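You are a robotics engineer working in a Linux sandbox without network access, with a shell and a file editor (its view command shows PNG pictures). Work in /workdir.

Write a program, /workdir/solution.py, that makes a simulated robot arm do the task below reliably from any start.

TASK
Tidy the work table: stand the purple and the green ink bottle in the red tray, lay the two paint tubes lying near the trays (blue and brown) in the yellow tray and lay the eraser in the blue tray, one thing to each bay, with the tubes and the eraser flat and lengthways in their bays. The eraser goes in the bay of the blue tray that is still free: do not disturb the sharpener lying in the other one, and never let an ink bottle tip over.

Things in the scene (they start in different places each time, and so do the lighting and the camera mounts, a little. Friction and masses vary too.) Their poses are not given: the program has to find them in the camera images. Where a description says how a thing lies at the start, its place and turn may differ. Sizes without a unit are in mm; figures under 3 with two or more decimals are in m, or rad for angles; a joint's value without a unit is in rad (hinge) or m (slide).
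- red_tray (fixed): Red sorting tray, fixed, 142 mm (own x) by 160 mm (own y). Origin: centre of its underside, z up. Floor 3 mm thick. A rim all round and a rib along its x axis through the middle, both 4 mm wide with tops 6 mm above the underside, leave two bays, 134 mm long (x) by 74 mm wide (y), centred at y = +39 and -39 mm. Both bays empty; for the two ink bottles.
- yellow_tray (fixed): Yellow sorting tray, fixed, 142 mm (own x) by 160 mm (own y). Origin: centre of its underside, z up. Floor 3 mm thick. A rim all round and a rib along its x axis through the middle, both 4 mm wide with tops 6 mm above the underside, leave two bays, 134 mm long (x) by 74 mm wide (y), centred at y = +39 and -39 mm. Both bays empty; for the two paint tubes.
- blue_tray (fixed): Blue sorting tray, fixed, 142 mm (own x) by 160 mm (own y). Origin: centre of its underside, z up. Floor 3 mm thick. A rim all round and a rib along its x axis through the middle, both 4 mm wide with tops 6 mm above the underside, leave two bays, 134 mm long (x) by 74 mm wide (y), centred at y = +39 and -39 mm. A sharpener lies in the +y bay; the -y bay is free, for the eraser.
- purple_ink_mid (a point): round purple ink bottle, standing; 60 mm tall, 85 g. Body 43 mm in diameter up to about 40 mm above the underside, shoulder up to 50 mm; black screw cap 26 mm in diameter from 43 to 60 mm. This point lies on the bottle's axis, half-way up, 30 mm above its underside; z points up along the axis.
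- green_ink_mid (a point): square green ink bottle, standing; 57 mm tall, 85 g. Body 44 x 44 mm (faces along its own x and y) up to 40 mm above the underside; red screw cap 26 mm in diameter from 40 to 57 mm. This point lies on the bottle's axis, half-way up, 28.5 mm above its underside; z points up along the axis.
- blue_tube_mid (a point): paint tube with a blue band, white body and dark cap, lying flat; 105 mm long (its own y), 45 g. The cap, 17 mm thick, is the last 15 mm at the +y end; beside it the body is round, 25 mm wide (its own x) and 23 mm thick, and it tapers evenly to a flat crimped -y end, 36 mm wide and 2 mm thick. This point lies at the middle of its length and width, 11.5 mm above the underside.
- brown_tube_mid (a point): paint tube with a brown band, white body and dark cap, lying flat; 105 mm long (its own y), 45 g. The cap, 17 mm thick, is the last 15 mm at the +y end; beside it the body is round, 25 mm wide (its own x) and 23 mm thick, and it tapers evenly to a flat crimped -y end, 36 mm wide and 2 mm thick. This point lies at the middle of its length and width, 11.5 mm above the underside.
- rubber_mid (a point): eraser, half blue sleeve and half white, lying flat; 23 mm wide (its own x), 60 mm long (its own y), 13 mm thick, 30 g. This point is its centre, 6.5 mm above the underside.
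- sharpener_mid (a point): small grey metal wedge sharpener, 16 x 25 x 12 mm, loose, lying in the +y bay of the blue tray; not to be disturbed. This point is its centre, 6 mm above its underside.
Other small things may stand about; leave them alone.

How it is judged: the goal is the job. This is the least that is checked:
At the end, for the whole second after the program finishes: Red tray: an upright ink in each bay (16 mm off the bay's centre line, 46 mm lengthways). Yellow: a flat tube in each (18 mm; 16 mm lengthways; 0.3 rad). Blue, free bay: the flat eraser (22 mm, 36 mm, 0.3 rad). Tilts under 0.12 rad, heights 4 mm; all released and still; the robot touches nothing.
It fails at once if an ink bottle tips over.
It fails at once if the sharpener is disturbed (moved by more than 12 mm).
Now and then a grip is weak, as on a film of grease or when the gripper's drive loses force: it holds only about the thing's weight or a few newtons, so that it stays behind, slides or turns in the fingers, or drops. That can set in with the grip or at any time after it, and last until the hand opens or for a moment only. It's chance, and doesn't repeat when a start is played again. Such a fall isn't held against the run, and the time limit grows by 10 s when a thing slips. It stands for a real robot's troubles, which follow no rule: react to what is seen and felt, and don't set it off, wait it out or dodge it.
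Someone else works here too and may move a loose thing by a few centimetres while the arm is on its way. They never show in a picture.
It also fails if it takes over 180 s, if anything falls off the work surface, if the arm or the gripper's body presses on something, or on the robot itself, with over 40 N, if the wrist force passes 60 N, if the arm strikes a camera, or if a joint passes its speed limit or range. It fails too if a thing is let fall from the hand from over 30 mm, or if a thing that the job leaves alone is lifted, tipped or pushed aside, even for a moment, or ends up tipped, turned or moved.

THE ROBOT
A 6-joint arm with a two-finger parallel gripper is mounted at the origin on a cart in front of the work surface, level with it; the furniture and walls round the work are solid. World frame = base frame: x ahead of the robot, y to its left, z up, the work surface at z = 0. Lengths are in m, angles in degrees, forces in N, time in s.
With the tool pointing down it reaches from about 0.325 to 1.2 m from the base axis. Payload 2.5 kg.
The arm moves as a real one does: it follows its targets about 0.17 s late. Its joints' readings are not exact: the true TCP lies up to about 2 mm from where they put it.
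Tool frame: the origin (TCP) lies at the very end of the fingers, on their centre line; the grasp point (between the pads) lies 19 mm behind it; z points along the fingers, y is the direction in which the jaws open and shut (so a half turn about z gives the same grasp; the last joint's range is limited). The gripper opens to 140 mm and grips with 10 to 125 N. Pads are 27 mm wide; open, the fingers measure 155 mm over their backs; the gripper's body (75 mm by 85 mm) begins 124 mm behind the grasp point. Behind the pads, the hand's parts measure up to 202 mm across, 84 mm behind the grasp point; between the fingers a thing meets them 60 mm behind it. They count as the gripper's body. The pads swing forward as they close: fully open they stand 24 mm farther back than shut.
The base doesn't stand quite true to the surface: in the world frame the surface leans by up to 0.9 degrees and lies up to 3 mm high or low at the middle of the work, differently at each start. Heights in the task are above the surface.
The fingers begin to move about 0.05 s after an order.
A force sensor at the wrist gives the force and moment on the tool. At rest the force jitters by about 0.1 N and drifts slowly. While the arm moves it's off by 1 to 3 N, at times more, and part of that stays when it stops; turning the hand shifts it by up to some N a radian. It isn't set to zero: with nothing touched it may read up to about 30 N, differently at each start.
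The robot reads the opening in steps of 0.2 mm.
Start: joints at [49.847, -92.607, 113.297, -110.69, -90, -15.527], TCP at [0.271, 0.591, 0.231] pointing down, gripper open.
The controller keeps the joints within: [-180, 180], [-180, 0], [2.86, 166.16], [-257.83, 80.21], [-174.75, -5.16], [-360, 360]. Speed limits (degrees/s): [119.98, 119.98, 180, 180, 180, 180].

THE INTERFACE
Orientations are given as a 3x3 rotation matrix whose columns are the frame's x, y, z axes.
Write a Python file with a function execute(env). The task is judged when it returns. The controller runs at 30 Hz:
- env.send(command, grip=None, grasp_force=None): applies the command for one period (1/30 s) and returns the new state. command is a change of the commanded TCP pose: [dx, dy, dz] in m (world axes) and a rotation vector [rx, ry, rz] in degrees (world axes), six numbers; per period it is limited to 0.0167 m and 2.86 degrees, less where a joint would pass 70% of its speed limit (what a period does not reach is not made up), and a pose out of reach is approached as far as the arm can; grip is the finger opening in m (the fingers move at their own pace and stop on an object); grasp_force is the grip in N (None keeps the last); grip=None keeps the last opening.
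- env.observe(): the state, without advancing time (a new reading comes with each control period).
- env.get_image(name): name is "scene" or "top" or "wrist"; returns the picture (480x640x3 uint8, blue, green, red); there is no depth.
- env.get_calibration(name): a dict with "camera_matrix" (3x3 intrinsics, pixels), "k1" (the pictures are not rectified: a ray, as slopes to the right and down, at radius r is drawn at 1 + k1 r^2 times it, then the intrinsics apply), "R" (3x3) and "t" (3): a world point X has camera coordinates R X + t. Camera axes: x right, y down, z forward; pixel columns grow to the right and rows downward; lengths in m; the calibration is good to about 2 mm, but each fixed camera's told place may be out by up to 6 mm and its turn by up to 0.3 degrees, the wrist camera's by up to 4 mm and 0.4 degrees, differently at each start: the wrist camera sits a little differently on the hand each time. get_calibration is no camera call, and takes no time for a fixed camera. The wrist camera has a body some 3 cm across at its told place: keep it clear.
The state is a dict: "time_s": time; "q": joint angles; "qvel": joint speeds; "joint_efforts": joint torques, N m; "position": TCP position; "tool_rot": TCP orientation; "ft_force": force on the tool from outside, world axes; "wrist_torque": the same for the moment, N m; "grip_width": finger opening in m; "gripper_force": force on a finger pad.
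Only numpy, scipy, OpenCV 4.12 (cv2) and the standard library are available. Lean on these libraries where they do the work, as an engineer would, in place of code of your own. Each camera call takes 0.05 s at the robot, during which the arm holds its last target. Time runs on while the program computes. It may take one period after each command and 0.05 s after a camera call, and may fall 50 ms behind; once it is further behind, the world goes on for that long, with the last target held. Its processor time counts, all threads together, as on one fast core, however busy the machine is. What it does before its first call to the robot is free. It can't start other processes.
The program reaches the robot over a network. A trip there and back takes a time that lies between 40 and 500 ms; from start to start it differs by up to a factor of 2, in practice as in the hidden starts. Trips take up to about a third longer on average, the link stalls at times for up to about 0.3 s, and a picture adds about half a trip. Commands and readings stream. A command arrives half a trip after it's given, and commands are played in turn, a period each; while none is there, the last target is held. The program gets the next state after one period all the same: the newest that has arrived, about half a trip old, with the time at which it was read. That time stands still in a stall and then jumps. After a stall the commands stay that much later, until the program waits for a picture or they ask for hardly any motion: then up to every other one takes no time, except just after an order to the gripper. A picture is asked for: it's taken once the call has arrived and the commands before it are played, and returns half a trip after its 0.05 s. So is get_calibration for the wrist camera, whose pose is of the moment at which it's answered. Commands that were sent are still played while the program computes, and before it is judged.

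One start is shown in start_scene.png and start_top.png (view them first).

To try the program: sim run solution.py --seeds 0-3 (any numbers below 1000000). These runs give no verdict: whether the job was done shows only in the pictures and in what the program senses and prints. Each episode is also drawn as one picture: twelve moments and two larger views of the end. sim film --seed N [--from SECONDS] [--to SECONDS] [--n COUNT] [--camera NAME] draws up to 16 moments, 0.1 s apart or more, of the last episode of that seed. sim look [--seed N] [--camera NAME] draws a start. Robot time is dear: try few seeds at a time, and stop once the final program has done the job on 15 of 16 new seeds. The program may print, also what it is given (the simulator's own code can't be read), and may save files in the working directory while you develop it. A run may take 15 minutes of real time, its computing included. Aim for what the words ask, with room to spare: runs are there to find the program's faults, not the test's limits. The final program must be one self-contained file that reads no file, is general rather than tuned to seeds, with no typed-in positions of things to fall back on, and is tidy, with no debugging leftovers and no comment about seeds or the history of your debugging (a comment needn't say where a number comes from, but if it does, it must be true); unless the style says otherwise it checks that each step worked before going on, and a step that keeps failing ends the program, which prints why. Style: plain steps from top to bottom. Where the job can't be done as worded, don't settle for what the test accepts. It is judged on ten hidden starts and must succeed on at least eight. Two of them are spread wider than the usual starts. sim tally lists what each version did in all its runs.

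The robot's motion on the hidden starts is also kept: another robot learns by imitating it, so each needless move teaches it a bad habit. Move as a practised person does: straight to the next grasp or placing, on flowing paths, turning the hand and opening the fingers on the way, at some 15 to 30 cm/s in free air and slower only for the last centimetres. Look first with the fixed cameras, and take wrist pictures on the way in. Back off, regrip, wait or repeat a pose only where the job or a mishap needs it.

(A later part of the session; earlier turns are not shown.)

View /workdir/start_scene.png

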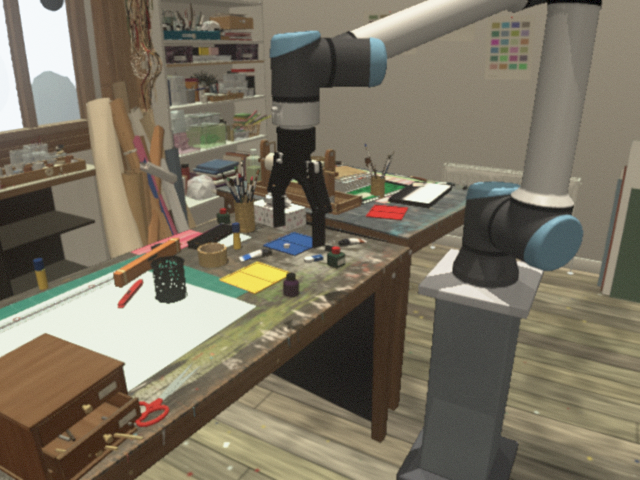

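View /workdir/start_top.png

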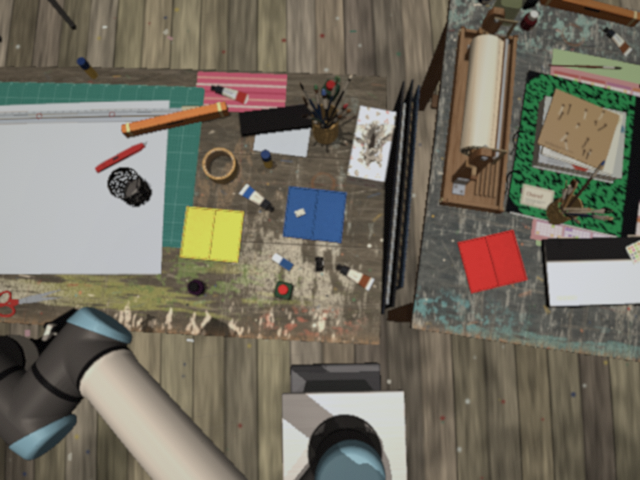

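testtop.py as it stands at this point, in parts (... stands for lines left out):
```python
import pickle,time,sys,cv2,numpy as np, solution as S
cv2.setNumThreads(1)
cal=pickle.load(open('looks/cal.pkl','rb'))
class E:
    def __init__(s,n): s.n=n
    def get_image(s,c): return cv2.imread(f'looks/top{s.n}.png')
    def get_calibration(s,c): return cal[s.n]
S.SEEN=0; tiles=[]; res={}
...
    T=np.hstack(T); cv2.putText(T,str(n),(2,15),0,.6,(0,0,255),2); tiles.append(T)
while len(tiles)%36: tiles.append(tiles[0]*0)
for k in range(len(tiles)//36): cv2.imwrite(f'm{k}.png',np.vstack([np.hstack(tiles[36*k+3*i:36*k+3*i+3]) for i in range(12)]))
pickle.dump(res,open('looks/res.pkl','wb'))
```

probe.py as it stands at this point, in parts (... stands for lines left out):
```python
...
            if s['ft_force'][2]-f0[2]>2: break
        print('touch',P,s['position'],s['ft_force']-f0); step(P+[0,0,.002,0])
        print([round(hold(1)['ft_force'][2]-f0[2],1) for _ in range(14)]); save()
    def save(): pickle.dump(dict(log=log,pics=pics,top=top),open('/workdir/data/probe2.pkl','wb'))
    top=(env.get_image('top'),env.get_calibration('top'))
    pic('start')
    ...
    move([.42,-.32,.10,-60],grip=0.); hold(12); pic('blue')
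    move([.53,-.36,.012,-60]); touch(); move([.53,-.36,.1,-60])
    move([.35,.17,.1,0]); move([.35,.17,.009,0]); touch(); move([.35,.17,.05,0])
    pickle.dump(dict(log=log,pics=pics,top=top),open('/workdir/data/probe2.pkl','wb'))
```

```bash
cd /workdir; cat > solution.py <<'E'
"""Tidy the work table: inks to the red tray, paint tubes to the yellow, eraser to the blue.

The top camera finds the trays and the things roughly. The wrist camera measures each one
again on the way in, and with it the height of the table: the arm is too stiff to feel for it.
Lengths are in metres, angles in radians. A pose is (x, y, z, yaw).
"""
from dataclasses import dataclass
from itertools import permutations, product

import cv2
import numpy as np
from scipy.ndimage import map_coordinates
from scipy.optimize import least_squares
from scipy.signal import convolve
from scipy.spatial.transform import Rotation

RATE = 30                               # control periods a second
FAST, NEAR, SLOW = 0.28, 0.16, 0.05     # m/s in free air, beside a thing, in the last centimetre
TURN_RATE = np.radians(72)
MIN_REACH = 0.335
ARM_LAG = 0.09                          # time constant with which the arm closes on a held target
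GRIP_FORCE = 14                         # light, so that a thing set down early slides up in the fingers
LOOK_OPENING = 0.072
JAW_GAP = 0.007                         # between each pad and the thing, going down and coming up
PAD_WIDTH, PAD_THICKNESS, PAD_LENGTH = 0.027, 0.0075, 0.065
TRAY_FLOOR, TRAY_RIM, BAY_OFFSET = 0.003, 0.006, 0.039
TRAY_HALF, BAY_HALF = np.array([0.071, 0.080]), np.array([0.067, 0.037])
WORK_CENTRE, WORK_HALF = np.array([0.52, 0.05]), np.array([0.23, 0.55])   # the area that is searched
SEEN_FROM_TOP, SEEN_FROM_WRIST = 0.25, 0.45                               # least match scores
TRIES = 4


class Failure(Exception):
    """A step that cannot be made to work."""


def turned(points, yaw):
    """Points (2-D or 3-D) turned about the vertical."""
    points = np.asarray(points, float)
    size = points.shape[-1]
    return points @ Rotation.from_rotvec([0, 0, yaw]).as_matrix()[:size, :size].T


def wrapped(angle, period):
    return (angle + period / 2) % period - period / 2


def distance(a, b):
    return np.linalg.norm(a[:2] - b[:2])


def local(points, pose):
    """x and y of points in the frame of a pose."""
    return turned(np.asarray(points)[..., :2] - pose[:2], -pose[3])


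def gap_to_box(points, pose, half):
    """Least distance from points to a rectangle lying at a pose; zero inside it."""
    return np.linalg.norm(np.maximum(np.abs(local(points, pose)) - half, 0), axis=-1).min()


def at_height(pose, z):
    return np.r_[pose[:2], z, pose[3]]


# ---------------------------------------------------------------- what things look like

def excess(a, b):
    return (a - b) / (a + b + 20)


# Each cue maps blue, green and red values to a number that rises by about 1 on such a surface.
CUES = {
    "red": lambda b, g, r: np.clip(excess(r, np.maximum(b, g)) / 0.25 - 0.6, 0, 1),
    "yellow": lambda b, g, r: np.clip(excess(np.minimum(r, g), b) / 0.15 - 0.8, 0, 1),
    "blue": lambda b, g, r: np.clip(excess(b, r) / 0.25 - 0.2, 0, 1),
    "brown": lambda b, g, r: np.clip(excess(r, np.maximum(b, g)) / 0.15 - 0.3, 0, 1),
    "green": lambda b, g, r: np.clip(excess(g, np.maximum(b, r)) / 0.06, 0, 1),
    "purple": lambda b, g, r: np.clip(excess(np.minimum(b, r), g) / 0.06 + 0.2, 0, 1),
    "white": lambda b, g, r: np.log(np.minimum(np.minimum(b, g), r) + 20) / 0.7,
    "dark": lambda b, g, r: -np.log(np.maximum(np.maximum(b, g), r) + 20) / 0.6,
}
TRAY_TINTS = {"red": [-0.5, -0.5, 1], "yellow": [-1, 0.5, 0.5], "blue": [1, 0, -1]}


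def box(width, y0, y1, z0, z1):
    return np.array(list(product((-width / 2, width / 2), (y0, y1), (z0, z1))))


def drum(diameter, z0, z1, squareness=1.0):
    angles = np.linspace(0, 2 * np.pi, 24, endpoint=False)
    ring = np.c_[np.cos(angles), np.sin(angles)]
    ring = np.sign(ring) * np.abs(ring) ** (1 / squareness) * diameter / 2
    return np.array([(x, y, z) for x, y in ring for z in (z0, z1)])


def tube_parts(band):
    def piece(*ends):
        widths = np.interp(ends, [-0.0525, 0.0375], [0.036, 0.025])
        tops = np.interp(ends, [-0.0525, 0.0375], [0.002, 0.023])
        return np.array([(w / 2 * np.cos(a), y, top / 2 * (1 + np.sin(a)))
                         for y, w, top in zip(ends, widths, tops) for a in np.linspace(0, np.pi, 5)])
    return [(piece(-0.0525, -0.043), ["white"]), (piece(-0.043, -0.0195), [band]),
            (piece(-0.0195, 0.015), ["white"]), (piece(0.015, 0.0375), ["dark"]),
            (box(0.016, 0.0375, 0.0525, 0.010, 0.016), ["dark"])]


@dataclass(eq=False)
class Thing:
    """A loose thing. Its origin is underneath it, and the jaws close along its own x."""
    name: str
    parts: list                  # convex solids in drawing order, each with the cues it shows
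    look_period: float           # turn after which it looks the same; 0 if it is round
    tray: str = ""
    width: float = 0.0           # between the pads
    grip_y: float = 0.0          # middle of the pads along its own y
    grip_z: float = 0.004        # fingertips above its underside
    play: float = 0.0            # how far from a bay's middle it may be put, lengthways
    standing: bool = False
    pose: np.ndarray = None

    def __post_init__(self):
        extent = np.abs(np.vstack([points for points, _ in self.parts])).max(0)
        self.half, self.height = extent[:2], extent[2]

    def bounds(self):
        """Corners of a box round it where it lies."""
        x, y = self.half + 0.003
        return turned(box(2 * x, -y, y, 0, self.height), self.pose[3]) + self.pose[:3]


def make_things():
    """The five things, the most distinctive first."""
    ink = dict(tray="red", grip_z=0.020, play=0.032, standing=True)
    tube = dict(tray="yellow", width=0.029, grip_y=0.018, play=0.006)
    return [
        Thing("green ink", [(drum(0.044, 0.008, 0.038, 4), ["green", "dark"]),
                            (drum(0.026, 0.040, 0.057), ["red"])], np.pi / 2, width=0.044, **ink),
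        Thing("blue tube", tube_parts("blue"), 2 * np.pi, **tube),
        Thing("brown tube", tube_parts("brown"), 2 * np.pi, **tube),
        Thing("purple ink", [(drum(0.043, 0.004, 0.041), ["purple", "dark"]),
                             (drum(0.026, 0.046, 0.060), ["dark"])], 0, width=0.043, **ink),
        Thing("eraser", [(box(0.023, -0.030, -0.004, 0.002, 0.013), ["white"]),
                         (box(0.023, -0.004, 0.030, 0.002, 0.013), ["blue"])], 2 * np.pi,
              tray="blue", width=0.023, play=0.027),
    ]


@dataclass(eq=False)
class Tray:
    colour: str
    pose: np.ndarray

    def bounds(self):
        x, y = TRAY_HALF + 0.003
        return turned(box(2 * x, -y, y, 0, TRAY_RIM), self.pose[3]) + self.pose[:3]


@dataclass(eq=False)
class Bay:
    tray: Tray
    side: int                    # +1 or -1 along the tray's y
    shift: float = 0.0           # where the thing goes, along the tray's x

    @property
    def pose(self):
        offset = turned([self.shift, self.side * BAY_OFFSET, TRAY_FLOOR], self.tray.pose[3])
        return self.tray.pose + np.r_[offset, 0]


# ---------------------------------------------------------------- finding things in a picture

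@dataclass
class View:
    """A picture without lens distortion. The columns of `axes` are the camera's axes."""
    image: np.ndarray
    matrix: np.ndarray
    axes: np.ndarray
    centre: np.ndarray

    def pixels(self, points):
        scaled = (points - self.centre) @ self.axes @ self.matrix.T
        return scaled[..., :2] / scaled[..., 2:]

    def homography(self, origin, across, down):
        """Takes (i, j) to the pixel that shows origin + i * across + j * down."""
        return self.matrix @ self.axes.T @ np.c_[across, down, origin - self.centre]

    def on_level(self, points, z):
        """Where points appear to lie on the level z."""
        rays = points - self.centre
        return self.centre[:2] + rays[:, :2] * (z - self.centre[2]) / rays[:, 2:]

    def plan(self, middle, half_cells, cell, yaw=0.0):
        """Blue, green and red of the level through a point, from straight above; columns run along x."""
        across, down = turned([[cell, 0, 0], [0, cell, 0]], yaw)
        to_picture = self.homography(middle - half_cells[0] * across - half_cells[1] * down, across, down)
        patch = cv2.warpPerspective(self.image, to_picture, tuple(2 * half_cells + 1),
                                    flags=cv2.INTER_LINEAR | cv2.WARP_INVERSE_MAP, borderMode=cv2.BORDER_REPLICATE)
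        return cv2.split(patch.astype(np.float32))

    def paint(self, canvas, solids, colour):
        for points in solids:
            cv2.fillConvexPoly(canvas, cv2.convexHull(np.rint(self.pixels(points)).astype(np.int32)), colour)
        return canvas

    def without(self, solids):
        """A copy with convex solids painted over in the picture's usual colour."""
        usual = np.median(self.image[::8, ::8].reshape(-1, 3), axis=0).tolist()
        return View(self.paint(self.image.copy(), solids, usual), self.matrix, self.axes, self.centre)


def cleaned(image, calibration):
    """A picture without its lens distortion and its veil of glare."""
    veil = np.percentile(image[::4, ::4].reshape(-1, 3), 0.5, axis=0)
    image = cv2.subtract(image, (*0.7 * veil, 0))
    return cv2.undistort(image, calibration["camera_matrix"], np.array([calibration["k1"], 0, 0, 0]))


def top_view(env):
    image, told = env.get_image("top"), env.get_calibration("top")
    return View(cleaned(image, told), told["camera_matrix"], told["R"].T, -told["R"].T @ told["t"])


def best_match(view, thing, guess, reach, yaws, cell):
    """The pose near a guess at which each of the thing's cues stands out most from its surroundings."""
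    level = guess[2] + thing.height / 2
    rim = max(2, round(0.005 / cell))
    half = int((np.linalg.norm(thing.half) + 0.2 * thing.height) / cell) + rim
    span = np.ceil(np.broadcast_to(reach, 2) / cell).astype(int)
    channels = view.plan(np.r_[guess[:2], level], span + half, cell)
    maps = {cue: CUES[cue](*channels) for _, cues in thing.parts for cue in cues}
    disc = cv2.getStructuringElement(cv2.MORPH_ELLIPSE, (2 * rim + 1, 2 * rim + 1))
    best_pose, best_score = np.array(guess), 0.0
    for yaw in yaws:
        drawing = np.zeros((2 * half + 1, 2 * half + 1), np.uint8)
        for number, (points, _) in enumerate(thing.parts, 1):
            outline = (view.on_level(turned(points, yaw) + guess[:3], level) - guess[:2]) / cell + half
            cv2.fillConvexPoly(drawing, cv2.convexHull(np.rint(16 * outline).astype(np.int32)), number, shift=4)
        scores = 1.0
        for cue, values in maps.items():
            inside = np.array([0] + [cue in cues for _, cues in thing.parts], np.float32)[drawing]
            around = cv2.dilate(inside, disc) - inside
            contrast = cv2.matchTemplate(values, inside / inside.sum() - around / around.sum(), cv2.TM_CCORR)
            scores = scores * np.maximum(contrast, 0)
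        _, score, _, corner = cv2.minMaxLoc(scores)
        if score > best_score:
            best_pose, best_score = np.r_[guess[:2] + (corner - span) * cell, guess[2], yaw], score
    return best_pose, best_score ** (1 / len(maps))


def locate(view, thing, guess, reach, cell=0.0008):
    """Search all turns within reach of a guess, then refine to the given cell. Returns pose and score."""
    yaws = guess[3] + np.radians(np.arange(0, round(np.degrees(thing.look_period)) or 1, 12))
    pose, _ = best_match(view, thing, guess, reach, yaws, 0.003)
    for step, size, window in ((4, 2 * cell, 0.008), (1.3, cell, 0.003)):
        yaws = pose[3] + np.radians(step) * (np.arange(-2, 3) if thing.look_period else np.zeros(1))
        pose, score = best_match(view, thing, pose, window, yaws, size)
    return pose, score


def find_from_top(view, thing):
    pose, score = locate(view, thing, np.r_[WORK_CENTRE, 0, 0], WORK_HALF, 0.0013)
    if score < SEEN_FROM_TOP:
        raise Failure(f"the top camera does not show the {thing.name}")
    thing.pose = pose


def find_tray(view, colour):
    """The tray is the patch of its colour whose bounding rectangle is nearest to its size."""
    cell = 0.002
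    half = ((WORK_HALF + 0.08) / cell).astype(int)
    mask = np.uint8(CUES[colour](*view.plan(np.r_[WORK_CENTRE, TRAY_RIM], half, cell)) > 0.5)
    contours, _ = cv2.findContours(mask, cv2.RETR_EXTERNAL, cv2.CHAIN_APPROX_SIMPLE)
    patches = [cv2.minAreaRect(c) for c in contours if cv2.contourArea(c) * cell ** 2 > 2 * TRAY_HALF.prod()]
    if not patches:
        raise Failure(f"the top camera does not show the {colour} tray")
    middle, size, angle = min(patches, key=lambda patch: np.abs(np.sort(patch[1]) * cell - 2 * TRAY_HALF).sum())
    yaw = wrapped(np.radians(angle + 90 * (size[0] > size[1])), np.pi)
    return Tray(colour, np.r_[WORK_CENTRE + (middle - half) * cell, 0, yaw])


def free_bays(view, tray):
    """The bays without the sharpener, each with its place shifted away from anything that covers its floor."""
    bays = [Bay(tray, 1), Bay(tray, -1)]
    if tray.colour == "blue":
        sharpener = Thing("sharpener", [(drum(0.02, 0, 0.012), ["white"])], 0)
        left, right = (best_match(view, sharpener, bay.pose, BAY_HALF - 0.02, [0], 0.002)[1] for bay in bays)
        bays = bays[:1] if right > 2 * left else bays[1:]
    for bay in bays:
        cell = 0.002
        half = ((BAY_HALF - 0.004) / cell).astype(int)
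        floor = CUES[tray.colour](*view.plan(bay.pose[:3], half, cell, tray.pose[3])) > 0.5
        bay.shift = 2.5 * cell * np.average(np.arange(-half[0], half[0] + 1), weights=floor.sum(0) + 1e-6)
    return bays


# ---------------------------------------------------------------- measuring with the wrist camera

def tip_rise(opening):
    """How far the fingertips stand behind the TCP: they swing on links 100 mm long."""
    return 0.09986 - np.sqrt(0.1 ** 2 - (opening / 2 - 0.00535) ** 2)


@dataclass
class Picture:
    """A wrist picture with the hand as it stood."""
    image: np.ndarray
    position: np.ndarray
    rotation: np.ndarray
    opening: float

    def world(self, points):
        return points @ self.rotation.T + self.position

    def hand(self):
        """Convex solids that cover the fingers."""
        y, z = self.opening / 2 - 0.001, 0.001 - tip_rise(self.opening)
        pad = box(PAD_WIDTH + 0.002, y, y + PAD_THICKNESS + 0.002, z - PAD_LENGTH, z)
        links = np.vstack([box(0.040, y, y + 0.036, z - PAD_LENGTH - 0.015, z - PAD_LENGTH + 0.008),
                           box(0.040, 0.004, 0.066, -0.155, -0.150)])
        return [self.world(solid * [1, side, 1]) for solid in (pad, links) for side in (1, -1)]


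def texture(grey):
    """Fine detail with its contrast evened out, so that shadow and exposure hardly change it."""
    grey = np.log(grey.astype(np.float32) + 10)
    detail = cv2.GaussianBlur(grey, (0, 0), 1.2) - cv2.blur(grey, (13, 13))
    return np.clip(128 + 50 * detail / (cv2.blur(np.abs(detail), (21, 21)) + 0.01), 0, 255).astype(np.uint8)


class Survey:
    """How the wrist camera really sits on the hand and how the table really lies.

    The estimate holds the camera's shift (3), its turn (3), and the table's height and two slopes.
    Every measurement refines it by least squares.
    """

    def __init__(self, told, state):
        self.told = told
        self.mount_axes = state["tool_rot"].T @ told["R"].T
        self.mount_place = state["tool_rot"].T @ (-told["R"].T @ told["t"] - state["position"])
        self.estimate = np.zeros(9)
        self.weight = np.diag(1 / np.r_[[0.0025] * 3, [0.004] * 3, 0.0025, 0.009, 0.009])
        self.pictures = []

    def view(self, picture, estimate=None):
        estimate = self.estimate if estimate is None else estimate
        axes = picture.rotation @ Rotation.from_rotvec(estimate[3:6]).as_matrix() @ self.mount_axes
        return View(picture.image, self.told["camera_matrix"], axes, picture.world(self.mount_place + estimate[:3]))

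    def table(self, place, estimate=None):
        estimate = self.estimate if estimate is None else estimate
        return estimate[6] + estimate[7:] @ (place[:2] - WORK_CENTRE)

    def doubt(self, place):
        """Standard deviation of the table's height at a place."""
        return np.linalg.norm(np.linalg.solve(self.weight.T, np.r_[np.zeros(6), 1, place[:2] - WORK_CENTRE]))

    def solve(self, errors, spreads, start=None):
        """Fit errors(estimate, extras), in standard deviations; `spreads` are those of the extra unknowns.

        Returns all the unknowns, the estimate's new weight and the errors that remain.
        """
        def residuals(unknowns):
            raw = errors(unknowns[:9], unknowns[9:])
            return np.r_[self.weight @ (unknowns[:9] - self.estimate), unknowns[9:] / spreads,
                         raw / np.sqrt(1 + (raw / 4) ** 2)]
        start = np.r_[self.estimate, np.zeros(len(spreads))] if start is None else start
        fit = least_squares(residuals, start, x_scale=0.01, ftol=1e-3, max_nfev=8)
        covariance = np.linalg.inv(fit.jac.T @ fit.jac)[:9, :9]
        return fit.x, np.linalg.cholesky(np.linalg.inv(covariance)).T, errors(fit.x[:9], fit.x[9:])

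    def fit_outline(self, picture, values, outline, spreads, reaches):
        """Fit outline(estimate, extras) -> (points, outward directions) to where `values` fall most steeply.

        Returns the extra unknowns, or None if too little of the outline is there.
        """
        values = cv2.GaussianBlur(values, (0, 0), 0.7)
        unknowns = np.r_[self.estimate, np.zeros(len(spreads))]
        for reach in reaches:
            view = self.view(picture, unknowns[:9])
            points, outward = outline(unknowns[:9], unknowns[9:])
            pixels = view.pixels(points)
            normals = view.pixels(points + 0.001 * outward) - pixels
            normals /= np.linalg.norm(normals, axis=1, keepdims=True)
            scans = pixels[:, None] + np.arange(-reach, reach + 0.1, 0.25)[:, None] * normals[:, None]
            profiles = map_coordinates(values, [scans[..., 1], scans[..., 0]], order=1, mode="nearest")
            falls = profiles[:, :-4] - profiles[:, 4:]
            edges = scans[np.arange(len(scans)), falls.argmax(1) + 2]
            strong = falls.max(1) > 0.3 * np.percentile(falls.max(1), 75)

            def errors(estimate, extras):
                offsets = self.view(picture, estimate).pixels(outline(estimate, extras)[0]) - edges
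                return (offsets * normals).sum(1)[strong] / (reach / 6)
            unknowns, weight, remaining = self.solve(errors, spreads, unknowns)
        if (np.abs(remaining) < 2).sum() < 0.35 * len(points):
            return None
        self.estimate, self.weight = unknowns[:9], weight
        return unknowns[9:]

    def measure_fingers(self, picture):
        """Place the camera on the hand by where the open fingertips show."""
        y, z = picture.opening / 2, -tip_rise(picture.opening)
        marks = [((x, side * y, z), (0, -side, 0)) for side in (1, -1) for x in np.linspace(-0.011, 0.011, 12)]
        marks += [((PAD_WIDTH / 2, side * (y + depth), z), (1, 0, 0))
                  for side in (1, -1) for depth in np.linspace(0.0015, 0.006, 6)]
        points, outward = np.array(marks).transpose(1, 0, 2)
        darkness = -np.sqrt(picture.image.mean(2, dtype=np.float32) + 10)
        if self.fit_outline(picture, darkness, lambda *_: (picture.world(points), outward @ picture.rotation.T),
                            [], (16, 8, 3)) is None:
            raise Failure("the wrist camera does not show the fingertips")

    def measure_tray(self, picture, tray):
        """Fit the tray's outline, whose known size gives its height as well. Returns whether it was seen."""
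        normals = np.repeat([[1, 0], [-1, 0], [0, 1], [0, -1]], 24, axis=0)
        border = (normals + np.tile(np.linspace(-0.92, 0.92, 24), 4)[:, None] * normals[:, ::-1]) * TRAY_HALF
        side_shows = ((local(self.view(picture).centre, tray.pose) - border) * normals).sum(1) > 0
        border, normals = np.c_[border, np.where(side_shows, 0, TRAY_RIM)], np.c_[normals, np.zeros(len(border))]
        clear = self.clear_mask(picture)
        columns, rows = self.view(picture).pixels(turned(border, tray.pose[3]) + tray.pose[:3]).T
        shows = map_coordinates(clear, [rows, columns], order=0) > 0
        border, normals = border[shows], normals[shows]

        def pose(estimate, extras):
            return at_height(tray.pose, self.table(tray.pose, estimate)) + extras

        def outline(estimate, extras):
            now = pose(estimate, extras)
            return turned(border, now[3]) + now[:3], turned(normals, now[3])
        tint = picture.image.astype(np.float32) @ np.float32(TRAY_TINTS[tray.colour])
        extras = self.fit_outline(picture, tint, outline, [0.01, 0.01, 0.001, 0.05], (30, 10, 3))
        if extras is not None:
            tray.pose = pose(self.estimate, extras)
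        return extras is not None

    def clear_mask(self, picture):
        return self.view(picture).paint(np.ones(picture.image.shape[:2], np.uint8), picture.hand(), 0)

    def table_to_picture(self, picture, estimate):
        origin = np.r_[0, 0, self.table(np.zeros(2), estimate)]
        return self.view(picture, estimate).homography(origin, [1, 0, estimate[7]], [0, 1, estimate[8]])

    def measure_table(self, picture):
        """Pair the picture with earlier ones of the same area; the table's texture gives its height."""
        def aim(view):
            return view.on_level(view.centre + view.axes.T[2:], 0)[0]
        view = self.view(picture)
        near = [old for old in self.pictures if distance(aim(self.view(old)), aim(view)) < 0.22]
        near.sort(key=lambda old: -min(np.linalg.norm(self.view(old).centre - view.centre), 0.15))
        for old in near[:2]:
            self.match_texture(picture, old)
        self.pictures.insert(0, picture)

    def match_texture(self, new, old):
        def new_to_old(estimate, slack=np.zeros(3)):
            shifted = Picture(old.image, old.position + slack, old.rotation, old.opening)
            return self.table_to_picture(shifted, estimate) @ np.linalg.inv(self.table_to_picture(new, estimate))
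        expected = new_to_old(self.estimate)
        old_grey, old_clear = (cv2.warpPerspective(layer, expected, layer.shape[::-1],
                                                   flags=cv2.INTER_LINEAR | cv2.WARP_INVERSE_MAP)
                               for layer in (cv2.cvtColor(old.image, cv2.COLOR_BGR2GRAY), self.clear_mask(old)))
        shared = cv2.erode(old_clear & self.clear_mask(new), np.ones((25, 25), np.uint8))
        detail = texture(cv2.cvtColor(new.image, cv2.COLOR_BGR2GRAY))
        corners = cv2.goodFeaturesToTrack(detail, 150, 0.05, 14, mask=shared, blockSize=7)
        if corners is None:
            return
        found, tracked, misfit = cv2.calcOpticalFlowPyrLK(detail, texture(old_grey), corners, None, maxLevel=2)
        good = ((tracked > 0) & (misfit < 20)).ravel()
        if good.sum() < 20:
            return
        _, on_plane = cv2.findHomography(corners[good], found[good], cv2.RANSAC, 0.6)
        on_plane = on_plane.ravel() > 0
        if on_plane.sum() < 20:
            return
        corners, found = corners[good][on_plane].astype(float), found[good][on_plane].astype(float)
        found = cv2.perspectiveTransform(found, expected)

        def errors(estimate, slack):
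            return (cv2.perspectiveTransform(corners, new_to_old(estimate, slack)) - found).ravel() / 0.5
        unknowns, self.weight, _ = self.solve(errors, [0.0003] * 3)
        self.estimate = unknowns[:9]


# ---------------------------------------------------------------- moving the arm

class Arm:
    """The arm with its hand pointing down. Yaw is the heading of the tool's x axis."""

    def __init__(self, env):
        self.env = env
        self.state = env.observe()
        heading = self.state["tool_rot"][:, 0]
        self.target = np.r_[self.state["position"], np.arctan2(heading[1], heading[0])]
        self.home = self.target.copy()

    def step(self, change=np.zeros(4), opening=None):
        self.target = self.target + change
        self.state = self.env.send([*change[:3], 0, 0, np.degrees(change[3])], grip=opening,
                                   grasp_force=None if opening is None else GRIP_FORCE)

    def hold(self, periods):
        for _ in range(periods):
            self.step()

    def glide(self, legs, opening=None, opening_leg=0, stop_if=None):
        """Follow legs of (pose, speed) in one movement with rounded corners. Returns False if stopped early."""
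        times, poses = [0.0], [self.target]
        for pose, speed in legs:
            change = pose - poses[-1]
            times.append(times[-1] + max(np.linalg.norm(change[:3]) / speed, abs(change[3]) / TURN_RATE, 1e-3))
            poses.append(pose)
        ticks = np.arange(np.ceil(times[-1] * RATE) + 1) / RATE
        path = np.column_stack([np.interp(ticks, times, axis) for axis in np.transpose(poses)])
        path[1:, :2] *= np.maximum(MIN_REACH / np.linalg.norm(path[1:, :2], axis=1, keepdims=True), 1)
        blend = np.hanning(13 if max(speed for _, speed in legs) > NEAR else 9)[1:-1, None]
        opening_tick = int(times[opening_leg] * RATE) + len(blend) // 2 * (opening_leg > 0)
        for tick, change in enumerate(convolve(np.diff(path, axis=0), blend / blend.sum())):
            self.step(change, opening if tick == opening_tick else None)
            if stop_if and stop_if():
                for share in (0.8, 0.6, 0.4, 0.2):
                    self.step(share * change)
                return False
        return True

    def picture(self, told):
        """A wrist picture, taken once the arm has all but arrived."""
        def remaining():
            turn = Rotation.from_matrix(self.aim().T @ self.state["tool_rot"]).magnitude()
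            return np.linalg.norm(self.state["position"] - self.target[:3]) + 0.15 * turn
        for _ in range(2 * RATE):
            if remaining() < 0.003:
                break
            self.step()
        else:
            heading = self.state["tool_rot"][:, 0]
            turn = wrapped(np.arctan2(heading[1], heading[0]) - self.target[3], 2 * np.pi)
            self.target = np.r_[self.state["position"], self.target[3] + turn]
        before = self.state
        image = self.env.get_image("wrist")
        after = self.state = self.env.observe()
        # The picture is taken two thirds of the way through the call, while the arm still closes in.
        elapsed = max(after["time_s"] - before["time_s"] - 0.05, 0)
        share = np.exp(-2 / 3 * elapsed / ARM_LAG) - np.exp(-(elapsed + 0.05) / ARM_LAG)
        turn = Rotation.from_matrix(before["tool_rot"] @ after["tool_rot"].T).as_rotvec()
        return Picture(cleaned(image, told), after["position"] + share * (before["position"] - after["position"]),
                       Rotation.from_rotvec(share * turn).as_matrix() @ after["tool_rot"], after["grip_width"])

    def aim(self):
        return turned(np.diag([1, -1, -1]), self.target[3]).T

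    def nearest_yaw(self, yaw, period):
        """The equivalent of a yaw that takes the least turning, within the last joint's range."""
        yaw = self.target[3] + wrapped(yaw - self.target[3], period)
        return yaw - np.sign(yaw) * period * (abs(yaw) > 1.5 * np.pi)

    def grip_settled(self):
        """Wait until the fingers have moved and stopped; returns their opening."""
        first = self.state["grip_width"]
        readings = []
        for _ in range(2 * RATE):
            self.step()
            now, width = self.state["time_s"], self.state["grip_width"]
            earlier = [old for time, old in readings if time < now - 0.06]
            if abs(width - first) > 0.002 and earlier and abs(width - earlier[-1]) < 0.0005:
                break
            readings.append((now, width))
        return width


# ---------------------------------------------------------------- the job

class Job:
    def __init__(self, env):
        self.env = env
        self.things = make_things()
        self.arm = Arm(env)

    def look_round(self):
        """Find the trays, their free bays and the things from the top, and set up the wrist camera."""
        top = top_view(self.env)
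        self.trays = [find_tray(top, colour) for colour in TRAY_TINTS]
        self.bays = {tray.colour: free_bays(top, tray) for tray in self.trays}
        top = top.without([tray.bounds() for tray in self.trays])
        for thing in self.things:
            find_from_top(top, thing)
            top = top.without([thing.bounds()])
        self.survey = Survey(self.env.get_calibration("wrist"), self.arm.state)
        self.survey.measure_fingers(self.picture())

    def plan(self):
        """Pairs of thing and bay in the order with the shortest path; the inks go first, out of the way."""
        inks = [thing for thing in self.things if thing.standing]
        rest = [thing for thing in self.things if not thing.standing]
        plans = []
        for first, then, *bays in product(permutations(inks), permutations(rest),
                                          *map(permutations, self.bays.values())):
            left = {colour: list(order) for colour, order in zip(self.bays, bays)}
            plans.append([(thing, left[thing.tray].pop()) for thing in first + then])

        def length(plan):
            stops = [self.arm.target] + [place.pose for pair in plan for place in pair]
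            return sum(map(distance, stops, stops[1:]))
        return min(plans, key=length)

    def put_away(self, thing, bay):
        bay.shift = np.clip(bay.shift, -thing.play, thing.play)
        for _ in range(TRIES):
            self.go_and_look(thing)
            if lies_in(thing, bay):
                return
            if not self.grasp(thing):
                print(f"The {thing.name} is not between the fingers as expected; looking again.")
            elif not self.carry(thing, bay):
                print(f"The {thing.name} slipped out of the fingers; looking for it.")
                self.search(thing)
            elif self.set_down(thing, bay):
                print(f"The {thing.name} is in the {thing.tray} tray.")
                return
            else:
                print(f"The {thing.name} does not lie well in its bay; looking again.")
        raise Failure(f"the {thing.name} is not in its bay after {TRIES} tries")

    # -------- seeing

    def picture(self):
        return self.arm.picture(self.survey.told)

    def others(self, thing):
        return [other for other in self.things if other is not thing]

    def support(self, place):
        """Height of what lies under a place: a tray's floor or the table."""
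        in_tray = any(gap_to_box(place, tray.pose, TRAY_HALF) == 0 for tray in self.trays)
        return self.survey.table(place) + TRAY_FLOOR * in_tray

    def sees(self, picture, thing, reach):
        """Look for a thing round its last known place, and update its pose if it is there."""
        view = self.survey.view(picture).without(picture.hand() + [other.bounds() for other in self.others(thing)])
        pose, score = locate(view, thing, at_height(thing.pose, self.support(thing.pose)), reach)
        if score >= SEEN_FROM_WRIST:
            thing.pose = at_height(pose, self.support(pose))
        return score >= SEEN_FROM_WRIST

    def go_and_look(self, thing):
        """Bring the open hand over a thing and measure it there, following it if it has been moved."""
        for _ in range(TRIES):
            expected = thing.pose
            self.travel(self.grasp_pose(thing), max(thing.height + 0.03, 0.06), LOOK_OPENING)
            picture = self.picture()
            self.survey.measure_table(picture)
            if not self.sees(picture, thing, 0.06):
                self.search(thing)
            elif distance(thing.pose, expected) < 0.025:
                return
        raise Failure(f"the wrist camera does not show the {thing.name} where it should be")

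    def search(self, thing):
        """Look for a lost thing from farther off, then with the top camera and the arm out of its way."""
        yaw = self.arm.target[3]
        self.travel(np.r_[thing.pose[:2] - turned([0.06, 0], yaw), 0, yaw], 0.14, LOOK_OPENING)
        if not self.sees(self.picture(), thing, 0.12):
            self.travel(np.r_[self.arm.home[:3], yaw], self.arm.home[2])
            self.picture()
            find_from_top(top_view(self.env).without([other.bounds() for other in self.others(thing)]), thing)

    # -------- moving

    def passes_ink(self, goal, held=None):
        path = np.linspace(self.arm.target, goal, 60)
        return any(gap_to_box(path, ink.pose, 0) < 0.076 for ink in self.others(held) if ink.standing)

    def travel(self, goal, height, opening=None):
        """Take the empty hand up from where it is and across to a height above a goal."""
        start = self.arm.target
        height = max(height, 0.09 * self.passes_ink(goal))
        rise = max(start[2], self.survey.table(start) + min(height, 0.09))
        self.arm.glide([(at_height(start, rise), FAST), (at_height(goal, self.survey.table(goal) + height), FAST)],
                       opening, opening_leg=1)

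    def grasp_pose(self, thing):
        """Where the hand takes a thing: little turning, the fingers clear of its neighbours and of tray rims."""
        place = thing.pose[:2] + turned([0, thing.grip_y], thing.pose[3])
        outer = thing.width / 2 + JAW_GAP + PAD_THICKNESS
        backs = np.array(list(product(np.linspace(-PAD_WIDTH / 2, PAD_WIDTH / 2, 3), (-outer, outer))))

        def cost(yaw):
            gap = min(gap_to_box(place + turned(backs, yaw), other.pose, other.half) for other in self.others(thing))
            return abs(yaw - self.arm.target[3]) + 150 * max(0.015 - gap, 0)
        if not thing.look_period:
            yaws = self.arm.target[3] + np.radians(np.arange(0, 180, 15))
        else:
            yaws = thing.pose[3] + np.pi / 2 + np.arange(0, np.pi, min(thing.look_period, np.pi))
        yaw = min((self.arm.nearest_yaw(yaw, np.pi) for yaw in yaws), key=cost)
        z = thing.pose[2] + thing.grip_z
        if any(gap_to_box(place + turned(backs, yaw), tray.pose, TRAY_HALF) < 0.01 for tray in self.trays):
            z = max(z, self.survey.table(place) + TRAY_RIM + 0.0025)
        return np.r_[place, z, yaw]

    def grasp(self, thing):
        """Go down round a thing and close the fingers. Returns whether they hold it."""
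        pose = self.grasp_pose(thing)
        opening = thing.width + 2 * JAW_GAP
        above = min(thing.pose[2] + thing.height + 0.012, self.arm.target[2])
        self.arm.glide([(at_height(pose, above), NEAR), (at_height(pose, pose[2] + 0.008), NEAR), (pose, SLOW)],
                       opening)
        self.arm.step(opening=0.0)
        if self.survey.doubt(pose) > 0.001:
            self.survey.measure_table(self.picture())
        self.held_width = self.arm.grip_settled()
        if abs(self.held_width - thing.width) > 0.005:
            self.arm.step(opening=max(opening, self.held_width + 2 * JAW_GAP))
            self.arm.grip_settled()
            return False
        self.held = np.r_[local(thing.pose, pose), self.support(thing.pose) - pose[2], thing.pose[3] - pose[3]]
        return True

    def held_pose(self, hand):
        """Where the held thing is for a pose of the hand."""
        return hand + np.r_[turned(self.held[:3], hand[3]), self.held[3]]

    def place_pose(self, thing, bay, yaw=None):
        """The hand's pose that has the held thing lengthways in its bay, a millimetre above the floor."""
        if yaw is None:
            yaw = self.arm.target[3]
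        if thing.look_period:
            yaw = self.arm.nearest_yaw(bay.pose[3] + np.pi / 2 - self.held[3], min(thing.look_period, np.pi))
        return np.r_[bay.pose[:3] + [0, 0, 0.001] - turned(self.held[:3], yaw), yaw]

    def carry(self, thing, bay):
        """Lift the thing and bring it over its bay. Returns False if it was lost on the way."""
        arm = self.arm
        goal = self.place_pose(thing, bay)
        lift = 0.09 if self.passes_ink(goal, thing) else 0.07 if thing.standing else 0.055
        start = arm.target
        last_held = [start]

        def slipping():
            if abs(arm.state["grip_width"] - self.held_width) < 0.004:
                last_held[0] = np.r_[arm.state["position"], arm.target[3]]
                return False
            return True
        for _ in range(TRIES):
            if arm.glide([(at_height(arm.target, start[2] + lift), 0.2), (at_height(goal, goal[2] + lift), FAST)],
                         stop_if=slipping):
                return True
            arm.hold(8)
            self.held_width = arm.state["grip_width"]
            if self.held_width < 0.008:
                break
            lift += 0.03
        thing.pose = self.held_pose(last_held[0])
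        return False

    def set_down(self, thing, bay):
        """Measure the tray, lower the thing into its bay and let go. Returns whether it lies well there."""
        arm = self.arm
        picture = self.picture()
        self.survey.measure_table(picture)
        if not self.survey.measure_tray(picture, bay.tray):
            print(f"The wrist camera does not show the {bay.tray.colour} tray's outline.")
        expected = self.held_pose(arm.target)
        seen, score = best_match(self.survey.view(picture), thing, expected, 0.015, [expected[3]], 0.0012)
        pose = self.place_pose(thing, bay)
        above = min(pose[2] + 0.03, arm.target[2])
        arm.glide([(at_height(pose, above), NEAR), (at_height(pose, pose[2] + 0.008), NEAR), (pose, SLOW)])
        arm.hold(2)
        arm.step(opening=thing.width + 2 * JAW_GAP)
        arm.hold(3)
        thing.pose = at_height(self.held_pose(pose), bay.pose[2])
        return self.sees(self.picture(), thing, 0.02) and lies_in(thing, bay)


def lies_in(thing, bay):
    along, across = local(thing.pose, bay.pose)
    askew = 0 if thing.standing else wrapped(thing.pose[3] + np.pi / 2 - bay.pose[3], np.pi)
    return abs(along + bay.shift) < thing.play + 0.006 and abs(across) < 0.011 and abs(askew) < 0.17


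def execute(env):
    job = Job(env)
    try:
        job.look_round()
        for thing, bay in job.plan():
            job.put_away(thing, bay)
        job.travel(job.arm.target, 0.1)
        job.arm.hold(6)
    except Failure as reason:
        print(f"Stopped: {reason}.")
E
cat > testtop.py <<'E'
import pickle,time,sys,cv2,numpy as np, solution as S
cv2.setNumThreads(1); np.set_printoptions(precision=2, suppress=True, linewidth=170)
cal=pickle.load(open('looks/cal.pkl','rb')); old=pickle.load(open('looks/res.pkl','rb'))
class E:
    def __init__(s,n): s.n=n
    def get_image(s,c): return cv2.imread(f'looks/top{s.n}.png')
    def get_calibration(s,c): return cal[s.n]
A=[];B=[];TD=[]
for n in sorted(cal):
    t=time.process_time(); v=S.top_view(E(n)); row=[]
    trays=[S.find_tray(v,c) for c in S.TRAY_TINTS]; bays=[S.free_bays(v,t_) for t_ in trays]
    if bays[2][0].side!=-1: print(n,'side')
    sh=[round(b.shift*1000) for q in bays for b in q]
    if max(map(abs,sh))>8: print(n,'shift',sh)
    for tr,o in zip(trays,old[n]):
        TD.append((S.distance(tr.pose,o)*1000,abs(np.degrees(S.wrapped(tr.pose[3]-o[3],np.pi)))))
        if TD[-1][0]>4 or TD[-1][1]>3: print(n,tr.colour,np.array(TD[-1]),np.degrees(tr.pose[3]))
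    v=v.without([t_.bounds() for t_ in trays]); th=S.make_things()
    for sh,o in zip(th,old[n][3:]):
        row.append(S.locate(v,sh,np.r_[S.WORK_CENTRE,0,0],S.WORK_HALF,0.0013)); sh.pose=row[-1][0]; v=v.without([sh.bounds()])
        if S.distance(sh.pose,o)>.004: print(n,sh.name,'differs')
    t=time.process_time()-t
    A.append([r[1] for r in row]); B.append([S.locate(v,sh,np.r_[S.WORK_CENTRE,0,0],S.WORK_HALF,.0013)[1] for sh in th])
A=np.array(A);B=np.array(B); print('min',A.min(0),'false max',B.max(0),'min ratio',(A/(B+1e-3)).min(0),(A/(B+1e-3)).argmin(0),t)
E
python3 testtop.py
cat > t2.py <<'E'
import pickle,time,cv2,numpy as np, solution as S
cv2.setNumThreads(1); np.set_printoptions(precision=2, suppress=True, linewidth=170)
d=pickle.load(open('data/probe2.pkl','rb')); pics=[p for p in d['pics'] if p['k']]
sv=S.Survey(pics[0]['k'],pics[0]['s'])
P={p['tag']:S.Picture(S.cleaned(p['im'],p['k']),p['s']['position'],p['s']['tool_rot'],p['s']['grip_width']) for p in pics}
class E:
    def get_image(s,c): return d['top'][0]
    def get_calibration(s,c): return d['top'][1]
trays={c:S.find_tray(S.top_view(E()),c) for c in S.TRAY_TINTS}
def rep(t,t0): print(t,'%.3f s'%(time.process_time()-t0),sv.estimate*1000,[round(1000*float(sv.table(np.array(p))),2) for p in((.6,.17),(.53,-.36),(.35,.17))],'doubt %.2f'%(1000*sv.doubt(np.array([.6,.17]))))
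t=time.process_time(); sv.measure_fingers(P['start']); rep('fingers',t)
for k in list(P)[1:]:
    t=time.process_time(); sv.measure_table(P[k]); rep(k,t)
    if k in trays:
        t=time.process_time(); o=trays[k].pose; print(sv.measure_tray(P[k],trays[k]),(trays[k].pose-o)*1000,1000*sv.table(o)); rep(' tray',t)
ims=[]
for k,p in P.items():
    m=p.image.copy(); c,_=cv2.findContours(1-sv.clear_mask(p),0,2); cv2.drawContours(m,c,-1,(0,255,0),1); ims.append(m)
cv2.imwrite('v.png',np.vstack([np.hstack(ims[3*i:3*i+3]) for i in range(3)]))
E
python3 t2.py
```

View /workdir/v.png

```text
0 shift [-16, 0, 0, 0, 0]
1 shift [0, 0, -16, 0, 0]
2 shift [0, 0, 0, 0, 73]
2 blue [109.63  85.83] 83.47046661376953
3 yellow [53.53  0.87] -8.530769348144524
4 shift [0, 0, 0, 0, 78]
4 blue [83.78 89.8 ] 88.89829254150392
6 shift [0, 0, 0, 0, -13]
7 shift [-45, 0, 0, 0, 0]
8 shift [0, 0, -32, 0, 0]
8 yellow [55.73  1.39] -4.085617065429707
11 shift [0, 0, -23, 0, 0]
13 purple ink differs
14 shift [0, 0, -115, -1, 0]
14 yellow [84.14 12.41] 19.005983352661133
18 yellow [49.35 40.37] 42.96908569335939
20 yellow [33.17 21.37] 35.97238540649414
22 shift [-38, 0, 0, 0, 0]
23 shift [0, 0, 0, 0, 81]
23 blue [143.97  88.81] 84.80557250976562
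24 shift [0, 0, 0, 0, 13]
24 blue [102.37  89.52] 86.8201675415039
25 shift [-16, 0, 0, 0, 0]
26 shift [0, -13, 7, 1, 0]
26 yellow [17.55 10.91] 1.613538980484015
27 shift [0, 0, 0, 0, 62]
27 blue [122.23  89.7 ] 80.99521636962892
32 shift [0, 0, -25, 0, 0]
33 purple ink differs
34 yellow [36.65 23.54] 35.537673950195305
36 blue [104.44  89.33] 86.633544921875
37 shift [0, 0, 0, 0, 28]
37 blue [118.59  87.52] -87.18444323539734
39 shift [0, 0, 0, 0, 9]
39 blue [109.11  89.01] -86.98721241950987
40 shift [0, 0, 0, 0, 110]
40 blue [104.68  79.27] 88.72696685791017
41 shift [-35, 0, 0, 0, 0]
42 shift [0, 0, 0, 0, -87]
42 blue [130.18  76.21] 88.21009063720705
46 shift [0, 0, 0, -31, 0]
47 shift [0, 0, -41, -10, 0]
51 shift [0, 0, -109, -6, -21]
51 yellow [93.55  6.54] 13.240520477294924
54 side
54 shift [0, 0, 0, 0, -56]
54 blue [98.76 89.39] -84.09385824203491
58 shift [0, 0, 0, 0, 66]
58 blue [107.67  89.13] 82.87498474121094
60 shift [0, 0, 0, 0, 99]
60 blue [96.87 89.34] 75.96376037597656
60 purple ink differs
63 shift [0, 0, 0, 0, -86]
63 blue [132.46  85.58] 85.57871246337889
64 shift [-51, 0, 0, -11, 0]
66 shift [0, 0, 0, 0, -12]
66 blue [96.49 88.7 ] -90.0
67 yellow [22.53  0.99] -3.01278686523437
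68 shift [0, -21, 0, 0, -20]
68 blue [105.52  89.82] -83.48019838333131
69 shift [0, 0, 0, 0, -86]
69 blue [139.46  81.91] 87.20729064941406
70 shift [0, -17, 0, 0, 38]
70 blue [94.46  1.29] 83.9909896850586
71 shift [0, 0, -55, 0, 0]
72 shift [0, 0, 0, 0, 28]
72 blue [77.03 89.36] 85.36454010009767
73 shift [-11, 0, 0, 0, 0]
74 shift [0, 0, -46, 0, 0]
74 yellow [56.93  0.11] 6.809050559997559
75 shift [-83, 0, 0, -14, 0]
76 purple ink differs
77 shift [0, 0, 0, 0, -12]
77 blue [98.65 87.3 ] -90.0
78 blue [6.72 0.18] -6.881721496582029
79 shift [0, 0, 0, 0, 44]
79 blue [134.16  88.49] -88.8126927614212
82 purple ink differs
83 yellow [14.17  7.21] 4.513988018035888
84 shift [-21, -20, 0, 0, 0]
85 shift [0, 0, 0, 0, 65]
85 blue [125.32  90.  ] -90.0
86 shift [0, 0, 0, 0, 86]
86 blue [84.28 85.33] 87.96908569335939
87 shift [0, 0, 0, 0, 83]
87 blue [104.66  80.12] 85.17922973632812
87 eraser differs
88 yellow [5.68 0.79] -4.513992309570342
91 shift [0, 0, 0, 0, -12]
92 blue [129.6   89.09] 81.08507537841795
93 shift [0, 0, -5, 9, -12]
93 yellow [28.7  2.6] 0.0
96 shift [0, 0, 0, 0, 84]
96 blue [142.92  85.53] 85.16559600830078
97 shift [0, 0, 0, 0, 93]
97 blue [102.93  82.58] 88.11595153808595
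99 shift [0, 0, -25, 0, 0]
99 yellow [50.76  0.69] 1.909152507781981
min [0.59 0.62 0.69 0.49 0.54] false max [0.05 0.51 0.48 0.5  0.71] min ratio [10.9   1.46  1.57  1.19  0.95] [60 99 51 15 87] 0.30019380499999215
fingers 0.025 s [ 0.59  2.52  1.03 -2.11  1.07  2.59  0.    0.    0.  ] [0.0, 0.0, 0.0] doubt 2.82
yellow 0.000 s [ 0.59  2.52  1.03 -2.11  1.07  2.59  0.    0.    0.  ] [0.0, 0.0, 0.0] doubt 2.82
True [  7.36  -6.11  -4.01 -14.33] -3.804131545502718
 tray 0.028 s [-0.53  2.67  0.54 -1.51  6.89  2.8  -1.26  0.12 -6.44] [-2.02, 1.38, -2.05] doubt 1.70
a 0.034 s [ -0.14   2.13   0.8   -3.98   4.84   2.76  -2.83 -10.1   -0.61] [-3.71, -2.68, -1.18] doubt 0.79
b 0.034 s [  0.17   1.96   0.96  -4.84   3.22   2.97  -2.66 -11.11  -0.63] [-3.62, -2.51, -0.85] doubt 0.53
shut 0.052 s [  0.4    2.     1.05  -4.63   2.03   2.87  -3.02 -12.32  -0.56] [-4.08, -2.92, -1.0] doubt 0.38
touch 0.054 s [  0.51   1.91   1.12  -5.13   1.46   3.14  -2.84 -12.59  -0.98] [-3.97, -2.57, -0.82] doubt 0.31
red 0.071 s [  0.36   2.17   1.    -4.22   2.38   3.81  -3.09 -11.9   -0.09] [-4.05, -3.17, -1.08] doubt 0.25
True [ 5.33 -8.62 -5.38  5.07] -4.222545246808978
 tray 0.026 s [  0.3    2.2    0.97  -4.08   2.69   3.84  -3.18 -11.58   0.14] [-4.09, -3.35, -1.19] doubt 0.25
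green 0.075 s [  0.34   2.35   0.88  -3.56   2.83   4.52  -2.92 -11.69   0.39] [-3.81, -3.2, -0.89] doubt 0.22
blue 0.000 s [  0.34   2.35   0.88  -3.56   2.83   4.52  -2.92 -11.69   0.39] [-3.81, -3.2, -0.89] doubt 0.22
True [ 4.77 -9.73 -1.67 -3.38] -1.8211884737195663
 tray 0.022 s [  0.34   2.39   0.87  -3.39   2.85   4.54  -2.93 -11.66   0.55] [-3.79, -3.27, -0.88] doubt 0.21
```

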